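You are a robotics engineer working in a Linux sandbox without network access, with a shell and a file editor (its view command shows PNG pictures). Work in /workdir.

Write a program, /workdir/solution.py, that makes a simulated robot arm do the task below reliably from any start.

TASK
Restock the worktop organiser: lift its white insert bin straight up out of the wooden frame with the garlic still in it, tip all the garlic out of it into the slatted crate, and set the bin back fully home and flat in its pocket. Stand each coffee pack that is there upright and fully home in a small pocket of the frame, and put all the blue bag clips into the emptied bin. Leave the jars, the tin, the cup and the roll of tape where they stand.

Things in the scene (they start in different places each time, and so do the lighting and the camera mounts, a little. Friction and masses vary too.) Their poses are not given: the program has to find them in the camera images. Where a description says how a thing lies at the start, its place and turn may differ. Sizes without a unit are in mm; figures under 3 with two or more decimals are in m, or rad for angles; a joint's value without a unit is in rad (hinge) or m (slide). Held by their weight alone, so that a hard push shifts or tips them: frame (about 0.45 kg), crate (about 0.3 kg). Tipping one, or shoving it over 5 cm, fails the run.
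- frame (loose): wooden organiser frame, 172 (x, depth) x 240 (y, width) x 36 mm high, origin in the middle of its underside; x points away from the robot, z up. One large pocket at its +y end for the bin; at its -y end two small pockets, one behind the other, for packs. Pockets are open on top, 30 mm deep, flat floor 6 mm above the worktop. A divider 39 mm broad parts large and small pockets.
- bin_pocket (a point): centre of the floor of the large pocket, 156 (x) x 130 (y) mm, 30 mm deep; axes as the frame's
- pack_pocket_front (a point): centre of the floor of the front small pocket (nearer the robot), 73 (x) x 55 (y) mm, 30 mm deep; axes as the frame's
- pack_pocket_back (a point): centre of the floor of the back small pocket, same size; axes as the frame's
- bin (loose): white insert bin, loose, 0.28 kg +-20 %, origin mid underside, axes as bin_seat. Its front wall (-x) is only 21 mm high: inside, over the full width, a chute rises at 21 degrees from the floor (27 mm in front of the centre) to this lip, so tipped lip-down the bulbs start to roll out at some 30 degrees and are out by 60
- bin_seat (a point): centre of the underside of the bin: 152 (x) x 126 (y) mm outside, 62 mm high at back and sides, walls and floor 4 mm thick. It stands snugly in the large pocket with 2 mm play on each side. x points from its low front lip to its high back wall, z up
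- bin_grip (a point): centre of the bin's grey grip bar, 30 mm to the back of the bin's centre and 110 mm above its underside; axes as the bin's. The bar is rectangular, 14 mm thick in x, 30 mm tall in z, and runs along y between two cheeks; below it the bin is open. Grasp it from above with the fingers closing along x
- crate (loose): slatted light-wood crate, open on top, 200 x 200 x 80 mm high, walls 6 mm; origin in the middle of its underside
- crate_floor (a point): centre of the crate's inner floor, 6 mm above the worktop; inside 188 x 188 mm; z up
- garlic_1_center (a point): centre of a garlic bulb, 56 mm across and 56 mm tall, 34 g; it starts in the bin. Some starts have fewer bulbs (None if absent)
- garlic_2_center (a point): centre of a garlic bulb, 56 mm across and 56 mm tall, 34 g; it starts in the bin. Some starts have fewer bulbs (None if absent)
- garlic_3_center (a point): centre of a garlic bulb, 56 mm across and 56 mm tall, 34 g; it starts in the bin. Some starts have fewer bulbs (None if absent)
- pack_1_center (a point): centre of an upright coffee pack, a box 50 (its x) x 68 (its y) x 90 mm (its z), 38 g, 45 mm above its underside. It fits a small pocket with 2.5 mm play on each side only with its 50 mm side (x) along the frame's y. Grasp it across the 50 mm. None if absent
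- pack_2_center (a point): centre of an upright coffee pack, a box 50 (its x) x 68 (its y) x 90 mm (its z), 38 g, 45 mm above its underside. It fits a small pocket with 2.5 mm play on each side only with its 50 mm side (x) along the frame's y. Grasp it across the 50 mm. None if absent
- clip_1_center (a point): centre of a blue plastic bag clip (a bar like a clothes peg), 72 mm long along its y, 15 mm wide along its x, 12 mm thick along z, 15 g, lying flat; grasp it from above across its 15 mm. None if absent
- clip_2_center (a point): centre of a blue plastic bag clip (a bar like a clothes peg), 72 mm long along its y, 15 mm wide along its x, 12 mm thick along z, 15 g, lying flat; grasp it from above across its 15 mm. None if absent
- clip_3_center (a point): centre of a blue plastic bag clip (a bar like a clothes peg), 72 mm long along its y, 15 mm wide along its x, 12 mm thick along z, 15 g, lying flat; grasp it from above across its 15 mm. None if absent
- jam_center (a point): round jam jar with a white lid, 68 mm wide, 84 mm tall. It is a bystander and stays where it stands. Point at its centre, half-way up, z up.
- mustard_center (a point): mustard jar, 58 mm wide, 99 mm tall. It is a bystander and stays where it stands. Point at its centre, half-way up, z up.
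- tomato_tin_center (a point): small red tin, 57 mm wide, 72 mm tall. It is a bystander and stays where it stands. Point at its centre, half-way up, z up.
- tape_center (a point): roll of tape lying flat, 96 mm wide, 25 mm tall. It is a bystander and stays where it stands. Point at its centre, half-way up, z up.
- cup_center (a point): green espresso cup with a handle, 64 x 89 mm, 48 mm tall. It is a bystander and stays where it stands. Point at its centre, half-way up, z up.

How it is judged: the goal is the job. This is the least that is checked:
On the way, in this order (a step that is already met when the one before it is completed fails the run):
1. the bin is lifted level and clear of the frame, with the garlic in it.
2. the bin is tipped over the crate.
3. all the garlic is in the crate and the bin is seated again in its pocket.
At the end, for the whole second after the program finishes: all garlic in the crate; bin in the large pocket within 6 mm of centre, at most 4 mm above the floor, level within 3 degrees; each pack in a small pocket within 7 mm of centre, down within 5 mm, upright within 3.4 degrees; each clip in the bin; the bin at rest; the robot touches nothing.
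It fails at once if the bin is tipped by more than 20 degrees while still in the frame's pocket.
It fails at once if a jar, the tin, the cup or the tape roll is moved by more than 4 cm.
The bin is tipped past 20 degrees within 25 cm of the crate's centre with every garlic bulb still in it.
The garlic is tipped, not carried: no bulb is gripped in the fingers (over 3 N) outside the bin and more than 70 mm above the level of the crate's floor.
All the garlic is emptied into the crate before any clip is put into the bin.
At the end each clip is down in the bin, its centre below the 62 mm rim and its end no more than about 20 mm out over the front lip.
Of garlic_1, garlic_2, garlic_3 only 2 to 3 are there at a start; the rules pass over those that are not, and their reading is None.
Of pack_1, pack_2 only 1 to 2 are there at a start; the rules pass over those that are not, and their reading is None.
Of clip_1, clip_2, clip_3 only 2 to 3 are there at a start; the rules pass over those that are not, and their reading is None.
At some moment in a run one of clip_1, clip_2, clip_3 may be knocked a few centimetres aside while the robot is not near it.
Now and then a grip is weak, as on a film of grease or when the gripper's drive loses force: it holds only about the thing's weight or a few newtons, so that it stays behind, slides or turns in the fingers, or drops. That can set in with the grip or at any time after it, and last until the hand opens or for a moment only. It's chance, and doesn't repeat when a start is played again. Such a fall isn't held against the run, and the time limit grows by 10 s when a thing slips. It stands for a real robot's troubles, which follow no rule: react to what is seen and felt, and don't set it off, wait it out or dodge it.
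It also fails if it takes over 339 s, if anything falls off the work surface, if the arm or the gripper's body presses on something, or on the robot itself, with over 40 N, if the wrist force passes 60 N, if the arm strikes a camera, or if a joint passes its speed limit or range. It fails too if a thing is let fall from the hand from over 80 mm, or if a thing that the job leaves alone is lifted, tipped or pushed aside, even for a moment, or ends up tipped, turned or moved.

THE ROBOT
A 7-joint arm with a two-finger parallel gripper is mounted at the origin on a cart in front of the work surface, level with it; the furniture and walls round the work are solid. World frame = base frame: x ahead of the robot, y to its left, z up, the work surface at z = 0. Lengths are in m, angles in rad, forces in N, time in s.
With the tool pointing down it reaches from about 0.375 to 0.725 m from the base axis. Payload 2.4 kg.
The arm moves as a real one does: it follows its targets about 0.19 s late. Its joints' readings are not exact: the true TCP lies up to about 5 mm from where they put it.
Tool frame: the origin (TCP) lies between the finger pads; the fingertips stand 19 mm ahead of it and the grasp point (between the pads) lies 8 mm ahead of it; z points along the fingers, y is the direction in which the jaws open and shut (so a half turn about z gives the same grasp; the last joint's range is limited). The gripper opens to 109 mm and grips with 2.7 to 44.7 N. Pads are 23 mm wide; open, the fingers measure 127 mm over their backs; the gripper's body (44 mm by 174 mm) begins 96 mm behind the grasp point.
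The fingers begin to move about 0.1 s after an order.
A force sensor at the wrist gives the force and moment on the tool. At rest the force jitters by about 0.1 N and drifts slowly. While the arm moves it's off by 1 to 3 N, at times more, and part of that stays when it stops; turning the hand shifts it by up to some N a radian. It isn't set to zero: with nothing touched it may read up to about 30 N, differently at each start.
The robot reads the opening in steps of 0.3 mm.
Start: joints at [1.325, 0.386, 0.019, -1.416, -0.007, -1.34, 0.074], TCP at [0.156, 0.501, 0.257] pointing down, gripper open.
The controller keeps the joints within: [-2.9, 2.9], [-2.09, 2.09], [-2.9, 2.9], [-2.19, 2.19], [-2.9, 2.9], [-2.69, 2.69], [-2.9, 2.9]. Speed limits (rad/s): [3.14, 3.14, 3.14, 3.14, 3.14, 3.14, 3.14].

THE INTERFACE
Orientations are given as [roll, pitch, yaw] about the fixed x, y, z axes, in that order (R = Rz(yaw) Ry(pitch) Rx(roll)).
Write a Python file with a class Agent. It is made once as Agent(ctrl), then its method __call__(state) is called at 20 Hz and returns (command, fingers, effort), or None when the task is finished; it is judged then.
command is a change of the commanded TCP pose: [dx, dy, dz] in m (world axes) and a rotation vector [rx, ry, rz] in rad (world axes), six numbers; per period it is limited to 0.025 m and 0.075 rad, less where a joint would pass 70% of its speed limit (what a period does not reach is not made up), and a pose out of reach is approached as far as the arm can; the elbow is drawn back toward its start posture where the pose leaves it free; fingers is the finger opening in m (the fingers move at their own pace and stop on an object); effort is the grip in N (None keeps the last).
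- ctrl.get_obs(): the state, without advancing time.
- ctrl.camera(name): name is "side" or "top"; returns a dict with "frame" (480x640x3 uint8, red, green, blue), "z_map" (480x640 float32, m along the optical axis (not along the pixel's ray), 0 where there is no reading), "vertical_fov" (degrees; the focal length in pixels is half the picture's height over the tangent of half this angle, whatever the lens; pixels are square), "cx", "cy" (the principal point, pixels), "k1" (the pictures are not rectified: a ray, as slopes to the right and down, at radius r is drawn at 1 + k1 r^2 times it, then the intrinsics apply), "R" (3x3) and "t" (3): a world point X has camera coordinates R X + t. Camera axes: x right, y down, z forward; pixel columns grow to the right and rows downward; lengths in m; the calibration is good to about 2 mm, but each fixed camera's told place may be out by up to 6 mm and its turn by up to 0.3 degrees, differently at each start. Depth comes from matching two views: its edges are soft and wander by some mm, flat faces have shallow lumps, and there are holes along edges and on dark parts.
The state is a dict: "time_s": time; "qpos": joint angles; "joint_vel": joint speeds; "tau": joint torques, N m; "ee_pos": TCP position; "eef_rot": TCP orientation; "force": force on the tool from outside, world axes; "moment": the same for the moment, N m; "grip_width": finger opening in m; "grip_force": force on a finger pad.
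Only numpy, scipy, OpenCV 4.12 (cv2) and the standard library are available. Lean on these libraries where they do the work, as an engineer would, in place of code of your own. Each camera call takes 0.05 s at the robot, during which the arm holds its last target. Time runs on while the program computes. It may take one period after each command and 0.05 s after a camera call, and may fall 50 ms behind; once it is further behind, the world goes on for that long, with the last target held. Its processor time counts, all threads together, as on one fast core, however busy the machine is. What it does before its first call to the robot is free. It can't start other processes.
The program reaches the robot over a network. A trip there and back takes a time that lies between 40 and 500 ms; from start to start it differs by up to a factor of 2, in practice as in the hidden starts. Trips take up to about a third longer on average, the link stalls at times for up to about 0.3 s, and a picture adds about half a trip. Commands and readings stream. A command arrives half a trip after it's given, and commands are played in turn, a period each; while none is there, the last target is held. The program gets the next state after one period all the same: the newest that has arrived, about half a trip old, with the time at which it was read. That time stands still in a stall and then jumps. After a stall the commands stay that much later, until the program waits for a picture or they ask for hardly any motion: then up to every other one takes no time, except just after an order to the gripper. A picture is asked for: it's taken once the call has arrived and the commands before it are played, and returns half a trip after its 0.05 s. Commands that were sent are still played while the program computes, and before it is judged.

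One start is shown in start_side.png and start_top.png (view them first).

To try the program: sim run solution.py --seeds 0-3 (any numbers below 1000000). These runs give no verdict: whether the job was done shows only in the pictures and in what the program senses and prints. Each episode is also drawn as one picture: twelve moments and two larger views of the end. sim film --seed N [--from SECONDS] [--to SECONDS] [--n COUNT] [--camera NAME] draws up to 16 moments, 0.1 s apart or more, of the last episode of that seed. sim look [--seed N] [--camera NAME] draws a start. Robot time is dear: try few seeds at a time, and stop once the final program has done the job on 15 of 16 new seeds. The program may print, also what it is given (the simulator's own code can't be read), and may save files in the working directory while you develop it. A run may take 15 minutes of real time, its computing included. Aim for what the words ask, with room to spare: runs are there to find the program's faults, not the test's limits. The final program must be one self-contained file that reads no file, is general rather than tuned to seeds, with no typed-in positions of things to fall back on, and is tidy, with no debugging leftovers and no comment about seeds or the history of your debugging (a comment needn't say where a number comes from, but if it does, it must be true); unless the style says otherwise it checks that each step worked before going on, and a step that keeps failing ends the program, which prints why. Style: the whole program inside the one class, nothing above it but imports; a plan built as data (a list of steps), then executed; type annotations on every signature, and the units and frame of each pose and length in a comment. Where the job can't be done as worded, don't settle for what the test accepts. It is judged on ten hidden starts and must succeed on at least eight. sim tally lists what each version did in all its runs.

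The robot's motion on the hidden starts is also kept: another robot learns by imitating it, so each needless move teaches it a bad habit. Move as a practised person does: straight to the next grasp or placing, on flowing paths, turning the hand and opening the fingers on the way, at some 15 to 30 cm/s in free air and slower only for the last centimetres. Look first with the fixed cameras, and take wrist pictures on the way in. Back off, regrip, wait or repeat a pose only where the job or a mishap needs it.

View /workdir/start_side.png

View /workdir/start_top.png

```bash
cd /workdir; ls -la; sim --help; sim run --help; sim film --help; sim look --help; nproc; python3 -V
```

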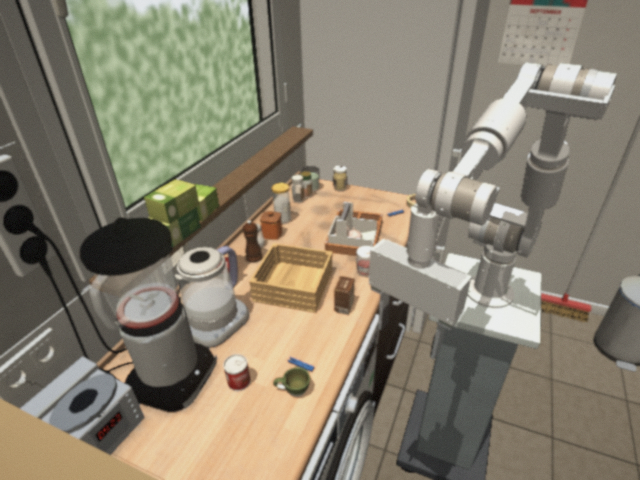

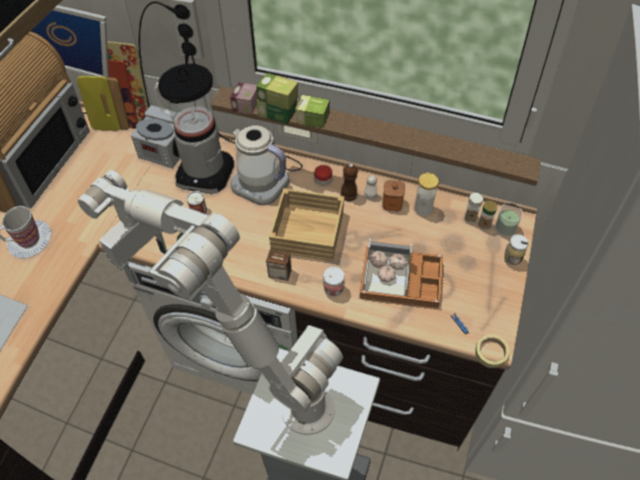

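```text
total 916
drwxr-xr-x  3 agent agent   4096 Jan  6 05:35 .
drwxr-xr-x 23 root  root    4096 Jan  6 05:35 ..
drwxr-xr-x  2 agent agent   4096 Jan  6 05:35 pics
-rw-r--r--  1 agent agent 489795 Jan  1  1970 start_side.png
-rw-r--r--  1 agent agent 433908 Jan  1  1970 start_top.png
usage: sim [-h] {run,look,film,tally} ...

positional arguments:
  {run,look,film,tally}

options:
  -h, --help            show this help message and exit
usage: sim run [-h] [--seeds SEEDS] [--film] program

positional arguments:
  program

options:
  -h, --help     show this help message and exit
  --seeds SEEDS
  --film
usage: sim film [-h] [--seed SEED] [--from START] [--to STOP] [--n N]
                [--camera CAMERA]

options:
  -h, --help       show this help message and exit
  --seed SEED
  --from START
  --to STOP
  --n N
  --camera CAMERA
usage: sim look [-h] [--seed SEED] [--camera CAMERA]

options:
  -h, --help       show this help message and exit
  --seed SEED
  --camera CAMERA
4
Python 3.13.15
```

```bash
cd /workdir; mkdir -p data; cat > cap.py <<'E'
import numpy as np, pickle, time, os
class Agent:
    def __init__(s, ctrl):
        s.c=ctrl
    def __call__(s, st):
        d={'st':st,'top':[],'side':[]}
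        for i in range(3):
            for n in('top','side'):
                d[n].append(s.c.camera(n)); print(s.c.get_obs()['time_s'],end=' ')
        k=len(os.listdir('/workdir/data'))
        fn='/workdir/data/cap_%d.pkl'%time.time_ns()
        pickle.dump(d,open(fn,'wb'))
        print(fn)
        print(st)
        for n in('top','side'): print({k:v for k,v in d[n][0].items() if k not in('frame','z_map')})
        return None
E
time sim run cap.py --seeds 0-7; ls data pics; sim tally
```

```text
seed 0: ran (2.8 s)
  peaks (forces smoothed over 0.04 s; joint_speed as a share of its limit): {'wrist_N': 0.02, 'joint_speed': 0.0}
  printed:
    0.175 0.4333 0.6667 0.925 1.1583 1.425 /workdir/data/cap_1799216139273845064.pkl
    {'time_s': 0.0, 'qpos': array([ 1.32313783,  0.38571606,  0.02206219, -1.41925236, -0.00474741,
           -1.33787999,  0.07541138]), 'joint_vel': array([-1.04583037e-03, -6.50537026e-04, -1.19988615e-03,  1.90448440e-04,
            3.41757823e-04,  1.02577722e-03,  4.54388282e-05]), 'tau': array([ -0.0424211 , -24.16959885,  -1.0319425 ,   8.45110331,
            -0.362367  ,  -0.09079707,   0.0408776 ]), 'ee_pos': array([0.15424672, 0.50130064, 0.25625303]), 'eef_rot': array([-3.13800905e+00,  1.43838700e-03,  1.26927410e+00]), 'force': array([  5.22629378,   9.88502091, -16.54720833]), 'moment': array([ 0.24836981, -0.31680716, -0.11274841]), 'grip_force': 0.0, 'grip_width': 0.10888500000000001}
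    {'vertical_fov': 42.5743123148404, 'cx': 337.1717232175133, 'cy': 244.75287527436353, 'k1': -0.20823404684382488, 'R': array([[ 0.3006499 , -0.95372878,  0.00332414],
           [-0.7657522 , -0.24346763, -0.5952706 ],
           [ 0.56853603,  0.17642258, -0.80351843]]), 't': array([-0.06027337,  0.46764623,  1.61625936])}
    {'vertical_fov': 58.8563821803518, 'cx': 322.0873096564975, 'cy': 245.34334455953737, 'k1': -0.02388494544646277, 'R': array([[-0.93206402, -0.36209608, -0.0119622 ],
           [-0.19738016,  0.53520587, -0.82133778],
           [ 0.30380544, -0.76317829, -0.57031671]]), 't': array([0.47859703, 0.13412262, 1.29128156])}
seed 1: ran (2.38 s)
  peaks (forces smoothed over 0.04 s; joint_speed as a share of its limit): {'wrist_N': 0.02, 'joint_speed': 0.0}
  printed:
    0.1417 0.3167 0.5167 0.6833 0.8583 1.025 /workdir/data/cap_1799216139271059452.pkl
    {'time_s': 0.0, 'qpos': array([ 1.32317423,  0.38574941,  0.02201142, -1.41928859, -0.00473712,
           -1.33778371,  0.07533943]), 'joint_vel': array([-0.00089026, -0.00025543,  0.00082989,  0.00111082,  0.0004753 ,
            0.00021822,  0.00035024]), 'tau': array([ -0.03645948, -24.12523876,  -1.01061698,   8.50390904,
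            -0.32285159,  -0.07375969,   0.04018304]), 'ee_pos': array([0.15425138, 0.50131367, 0.25622436]), 'eef_rot': array([-3.13801528e+00,  1.41129970e-03,  1.26933296e+00]), 'force': array([ 1.42786258, -9.53769663, -4.26999776]), 'moment': array([-0.10517204,  0.02404991, -0.10599782]), 'grip_force': 0.0, 'grip_width': 0.10888500000000001}
    {'vertical_fov': 42.5743123148404, 'cx': 337.1717232175133, 'cy': 244.75287527436353, 'k1': -0.20823404684382488, 'R': array([[ 0.28295068, -0.95901795, -0.01494938],
           [-0.78168979, -0.2215436 , -0.58299186],
           [ 0.55578772,  0.17664372, -0.81234045]]), 't': array([-0.05252229,  0.43948859,  1.62167689])}
    {'vertical_fov': 58.8563821803518, 'cx': 322.0873096564975, 'cy': 245.34334455953737, 'k1': -0.02388494544646277, 'R': array([[-0.9384575 , -0.34533829, -0.00624446],
           [-0.19717077,  0.55048075, -0.81123032],
           [ 0.28358634, -0.76007395, -0.5846934 ]]), 't': array([0.4743901 , 0.12842886, 1.31415778])}
seed 2: ran (2.61 s)
  peaks (forces smoothed over 0.04 s; joint_speed as a share of its limit): {'wrist_N': 0.02, 'joint_speed': 0.0}
  printed:
    0.225 0.425 0.65 0.85 1.0667 1.2667 /workdir/data/cap_1799216139367121083.pkl
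    {'time_s': 0.0, 'qpos': array([ 1.32322323,  0.38575066,  0.02203483, -1.41925576, -0.00477673,
           -1.33775451,  0.07536369]), 'joint_vel': array([ 6.81265265e-04,  1.69048772e-04,  3.18784941e-04, -5.85163887e-04,
            3.43970163e-04, -3.24626607e-04,  2.13721644e-05]), 'tau': array([-4.32213685e-02, -2.41659563e+01, -1.07691665e+00,  8.45061945e+00,
           -3.50214076e-01, -8.77864149e-02, -7.10485141e-03]), 'ee_pos': array([0.15423379, 0.50134538, 0.25623561]), 'eef_rot': array([-3.13804036e+00,  1.34830721e-03,  1.26938816e+00]), 'force': array([ -0.39218618,  -3.54071319, -14.23071013]), 'moment': array([ 0.11446931,  0.20285065, -0.05499542]), 'grip_force': 0.0, 'grip_width': 0.10888500000000001}
    {'vertical_fov': 42.5743123148404, 'cx': 337.1717232175133, 'cy': 244.75287527436353, 'k1': -0.20823404684382488, 'R': array([[ 0.28021185, -0.95976534, -0.01821564],
           [-0.77833286, -0.21605264, -0.5895076 ],
           [ 0.56185343,  0.17936485, -0.80755742]]), 't': array([-0.05190023,  0.4575816 ,  1.65047506])}
    {'vertical_fov': 58.8563821803518, 'cx': 322.0873096564975, 'cy': 245.34334455953737, 'k1': -0.02388494544646277, 'R': array([[-0.9304377 , -0.36579605, -0.02188485],
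           [-0.19693735,  0.54950641, -0.81194728],
           [ 0.30903297, -0.75115641, -0.58332038]]), 't': array([0.51240858, 0.12988538, 1.2924974 ])}
seed 3: ran (2.67 s)
  peaks (forces smoothed over 0.04 s; joint_speed as a share of its limit): {'wrist_N': 0.02, 'joint_speed': 0.0}
  printed:
    0.1667 0.3667 0.6083 0.875 1.0833 1.3083 /workdir/data/cap_1799216139499050785.pkl
    {'time_s': 0.0, 'qpos': array([ 1.32318792,  0.38574411,  0.02199848, -1.41925989, -0.00468814,
           -1.33780289,  0.07537517]), 'joint_vel': array([ 0.00012593,  0.00037902, -0.00052874, -0.00033746, -0.00017147,
           -0.00123667, -0.00011737]), 'tau': array([ 1.81568890e-03, -2.41470130e+01, -1.05375673e+00,  8.41010747e+00,
           -3.51367358e-01, -6.20387036e-02,  4.94411843e-02]), 'ee_pos': array([0.15423652, 0.50132134, 0.25623585]), 'eef_rot': array([-3.13797171e+00,  1.40000369e-03,  1.26928745e+00]), 'force': array([4.70044949, 0.06578293, 0.6043672 ]), 'moment': array([ 0.00277739, -0.06603066, -0.03842713]), 'grip_force': 0.0, 'grip_width': 0.10888500000000001}
    {'vertical_fov': 42.5743123148404, 'cx': 337.1717232175133, 'cy': 244.75287527436353, 'k1': -0.20823404684382488, 'R': array([[ 0.30377593, -0.95273012, -0.00504933],
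           [-0.77332868, -0.24347168, -0.58539243],
           [ 0.55649163,  0.18173292, -0.81073437]]), 't': array([-0.06319834,  0.45571798,  1.64063351])}
    {'vertical_fov': 58.8563821803518, 'cx': 322.0873096564975, 'cy': 245.34334455953737, 'k1': -0.02388494544646277, 'R': array([[-0.91473119, -0.4033797 ,  0.02348748],
           [-0.25389143,  0.52857612, -0.81002866],
           [ 0.3143342 , -0.74692175, -0.58591972]]), 't': array([0.4901456 , 0.14959758, 1.29308604])}
seed 4: ran (2.42 s)
  peaks (forces smoothed over 0.04 s; joint_speed as a share of its limit): {'wrist_N': 0.02, 'joint_speed': 0.0}
  printed:
    0.15 0.3583 0.5333 0.7167 0.8917 1.075 /workdir/data/cap_1799216150904877675.pkl
    {'time_s': 0.0, 'qpos': array([ 1.32318281,  0.38575095,  0.02202456, -1.41923071, -0.00472953,
           -1.33780537,  0.07529618]), 'joint_vel': array([-0.00028954, -0.00068237, -0.00080721,  0.00044136,  0.00023657,
           -0.00080245, -0.00012013]), 'tau': array([-2.73019787e-02, -2.42018571e+01, -1.06996735e+00,  8.45875457e+00,
           -3.71547315e-01, -2.93872549e-02, -1.78510784e-02]), 'ee_pos': array([0.15424286, 0.50133399, 0.25624289]), 'eef_rot': array([-3.13800034e+00,  1.37737644e-03,  1.26939482e+00]), 'force': array([-11.79439702,  -1.06349423,  -3.52334797]), 'moment': array([ 0.0160142 ,  0.3640975 , -0.12385714]), 'grip_force': 0.0, 'grip_width': 0.10888500000000001}
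    {'vertical_fov': 42.5743123148404, 'cx': 337.1717232175133, 'cy': 244.75287527436353, 'k1': -0.20823404684382488, 'R': array([[ 0.26363032, -0.96446039, -0.01775419],
           [-0.77902042, -0.20201469, -0.59356319],
           [ 0.56888158,  0.17031213, -0.80459153]]), 't': array([-0.06227058,  0.46156509,  1.6114041 ])}
    {'vertical_fov': 58.8563821803518, 'cx': 322.0873096564975, 'cy': 245.34334455953737, 'k1': -0.02388494544646277, 'R': array([[-0.92010764, -0.39105511,  0.02185935],
           [-0.24026778,  0.51948551, -0.82000378],
           [ 0.30931105, -0.75974384, -0.57194053]]), 't': array([0.48829025, 0.17133533, 1.30479869])}
seed 5: ran (2.69 s)
  peaks (forces smoothed over 0.04 s; joint_speed as a share of its limit): {'wrist_N': 0.02, 'joint_speed': 0.0}
  printed:
    0.1167 0.4917 0.7 0.9167 1.1167 1.3333 /workdir/data/cap_1799216151244058208.pkl
    {'time_s': 0.0, 'qpos': array([ 1.32319067,  0.38571235,  0.02201509, -1.4193154 , -0.00472262,
           -1.3378511 ,  0.07528515]), 'joint_vel': array([-5.03761055e-04, -1.15299223e-03,  4.73416486e-06,  1.73863590e-04,
            2.97485527e-04, -1.93115234e-03, -7.36958165e-04]), 'tau': array([-8.79949496e-03, -2.42126314e+01, -1.02931062e+00,  8.38968878e+00,
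           -3.79552198e-01, -9.88031721e-02,  5.89802862e-02]), 'ee_pos': array([0.1542295 , 0.50128526, 0.25623391]), 'eef_rot': array([-3.13800482e+00,  1.46918140e-03,  1.26940419e+00]), 'force': array([  2.19549186, -11.60255633,  -2.29270868]), 'moment': array([-0.68124011, -0.22181278,  0.48513743]), 'grip_force': 0.0, 'grip_width': 0.10888500000000001}
    {'vertical_fov': 42.5743123148404, 'cx': 337.1717232175133, 'cy': 244.75287527436353, 'k1': -0.20823404684382488, 'R': array([[ 0.27780227, -0.96058393, -0.01021793],
           [-0.772939  , -0.21719373, -0.59614779],
           [ 0.57043072,  0.17350904, -0.80280969]]), 't': array([-0.0579094 ,  0.46340454,  1.64886761])}
    {'vertical_fov': 58.8563821803518, 'cx': 322.0873096564975, 'cy': 245.34334455953737, 'k1': -0.02388494544646277, 'R': array([[-0.93750962, -0.34746263, -0.0185858 ],
           [-0.19150013,  0.55982059, -0.8061815 ],
           [ 0.29052265, -0.75224373, -0.59137633]]), 't': array([0.49388902, 0.10967644, 1.29157834])}
seed 6: ran (2.68 s)
  peaks (forces smoothed over 0.04 s; joint_speed as a share of its limit): {'wrist_N': 0.02, 'joint_speed': 0.0}
  printed:
    0.15 0.375 0.5667 0.7583 0.9417 1.325 /workdir/data/cap_1799216151610040160.pkl
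    {'time_s': 0.0, 'qpos': array([ 1.32313456,  0.38570637,  0.02201378, -1.41927551, -0.00478882,
           -1.33776079,  0.07534813]), 'joint_vel': array([ 8.81996294e-05, -7.65654655e-04, -6.58289390e-04,  5.20054034e-04,
            4.50715236e-05, -8.67449572e-04, -1.93738968e-05]), 'tau': array([ 1.03175337e-02, -2.41275375e+01, -1.03004936e+00,  8.45906109e+00,
           -3.99153793e-01, -6.50480223e-02,  9.21169107e-03]), 'ee_pos': array([0.15428854, 0.50131581, 0.2562531 ]), 'eef_rot': array([-3.13805954e+00,  1.32866833e-03,  1.26929851e+00]), 'force': array([-5.0939368 , 13.20524726,  1.45676296]), 'moment': array([0.35110255, 0.12284603, 0.11524769]), 'grip_force': 0.0, 'grip_width': 0.10888500000000001}
    {'vertical_fov': 42.5743123148404, 'cx': 337.1717232175133, 'cy': 244.75287527436353, 'k1': -0.20823404684382488, 'R': array([[ 0.32947277, -0.94404096,  0.01530843],
           [-0.76285397, -0.27572163, -0.58483451],
           [ 0.5563286 ,  0.18100895, -0.81100817]]), 't': array([-0.0857403 ,  0.43820961,  1.65559154])}
    {'vertical_fov': 58.8563821803518, 'cx': 322.0873096564975, 'cy': 245.34334455953737, 'k1': -0.02388494544646277, 'R': array([[-0.92436986, -0.38149573, -0.00116748],
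           [-0.22599366,  0.5500464 , -0.80397501],
           [ 0.3073552 , -0.74290643, -0.59466193]]), 't': array([0.49059638, 0.12838784, 1.29947895])}
seed 7: ran (2.85 s)
  peaks (forces smoothed over 0.04 s; joint_speed as a share of its limit): {'wrist_N': 0.02, 'joint_speed': 0.0}
  printed:
    0.2083 0.4333 0.6667 0.8833 1.1417 1.475 /workdir/data/cap_1799216152251732390.pkl
    {'time_s': 0.0, 'qpos': array([ 1.3231479 ,  0.38575219,  0.02200602, -1.41932938, -0.00472924,
           -1.33783932,  0.07534622]), 'joint_vel': array([ 6.62241119e-05, -1.16536753e-04,  5.54283251e-04, -4.19276553e-04,
            2.20579391e-04, -1.73117537e-04, -5.18529981e-04]), 'tau': array([  0.04860142, -24.19671584,  -1.10382704,   8.50011169,
            -0.37480892,  -0.13848869,   0.04413798]), 'ee_pos': array([0.15425678, 0.50127585, 0.25620874]), 'eef_rot': array([-3.13801703e+00,  1.51069072e-03,  1.26929355e+00]), 'force': array([ 2.78528271, -9.2647254 ,  1.00687466]), 'moment': array([-0.20554185, -0.05511963,  0.02537367]), 'grip_force': 0.0, 'grip_width': 0.10888500000000001}
    {'vertical_fov': 42.5743123148404, 'cx': 337.1717232175133, 'cy': 244.75287527436353, 'k1': -0.20823404684382488, 'R': array([[ 0.26602645, -0.96390723, -0.01062018],
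           [-0.78060506, -0.2089471 , -0.58906438],
           [ 0.56558436,  0.16499688, -0.80801631]]), 't': array([-0.06147271,  0.4536086 ,  1.61253699])}
    {'vertical_fov': 58.8563821803518, 'cx': 322.0873096564975, 'cy': 245.34334455953737, 'k1': -0.02388494544646277, 'R': array([[-0.91923731, -0.39329317,  0.01797905],
           [-0.23848558,  0.51991102, -0.82025433],
           [ 0.31325292, -0.75829612, -0.57171636]]), 't': array([0.48023776, 0.15872887, 1.26814285])}
8 run
data:
cap_1799216139271059452.pkl
cap_1799216139273845064.pkl
cap_1799216139367121083.pkl
cap_1799216139499050785.pkl
cap_1799216150904877675.pkl
cap_1799216151244058208.pkl
cap_1799216151610040160.pkl
cap_1799216152251732390.pkl

pics:
version 1, cap.py: 8 runs, on seeds 0-7; peak wrist force 0 N, highest fall 0 mm, largest shift of a thing to be left alone 0 mm
The program as it stands hasn't run.

real	0m25.833s
user	0m0.022s
sys	0m0.014s
```

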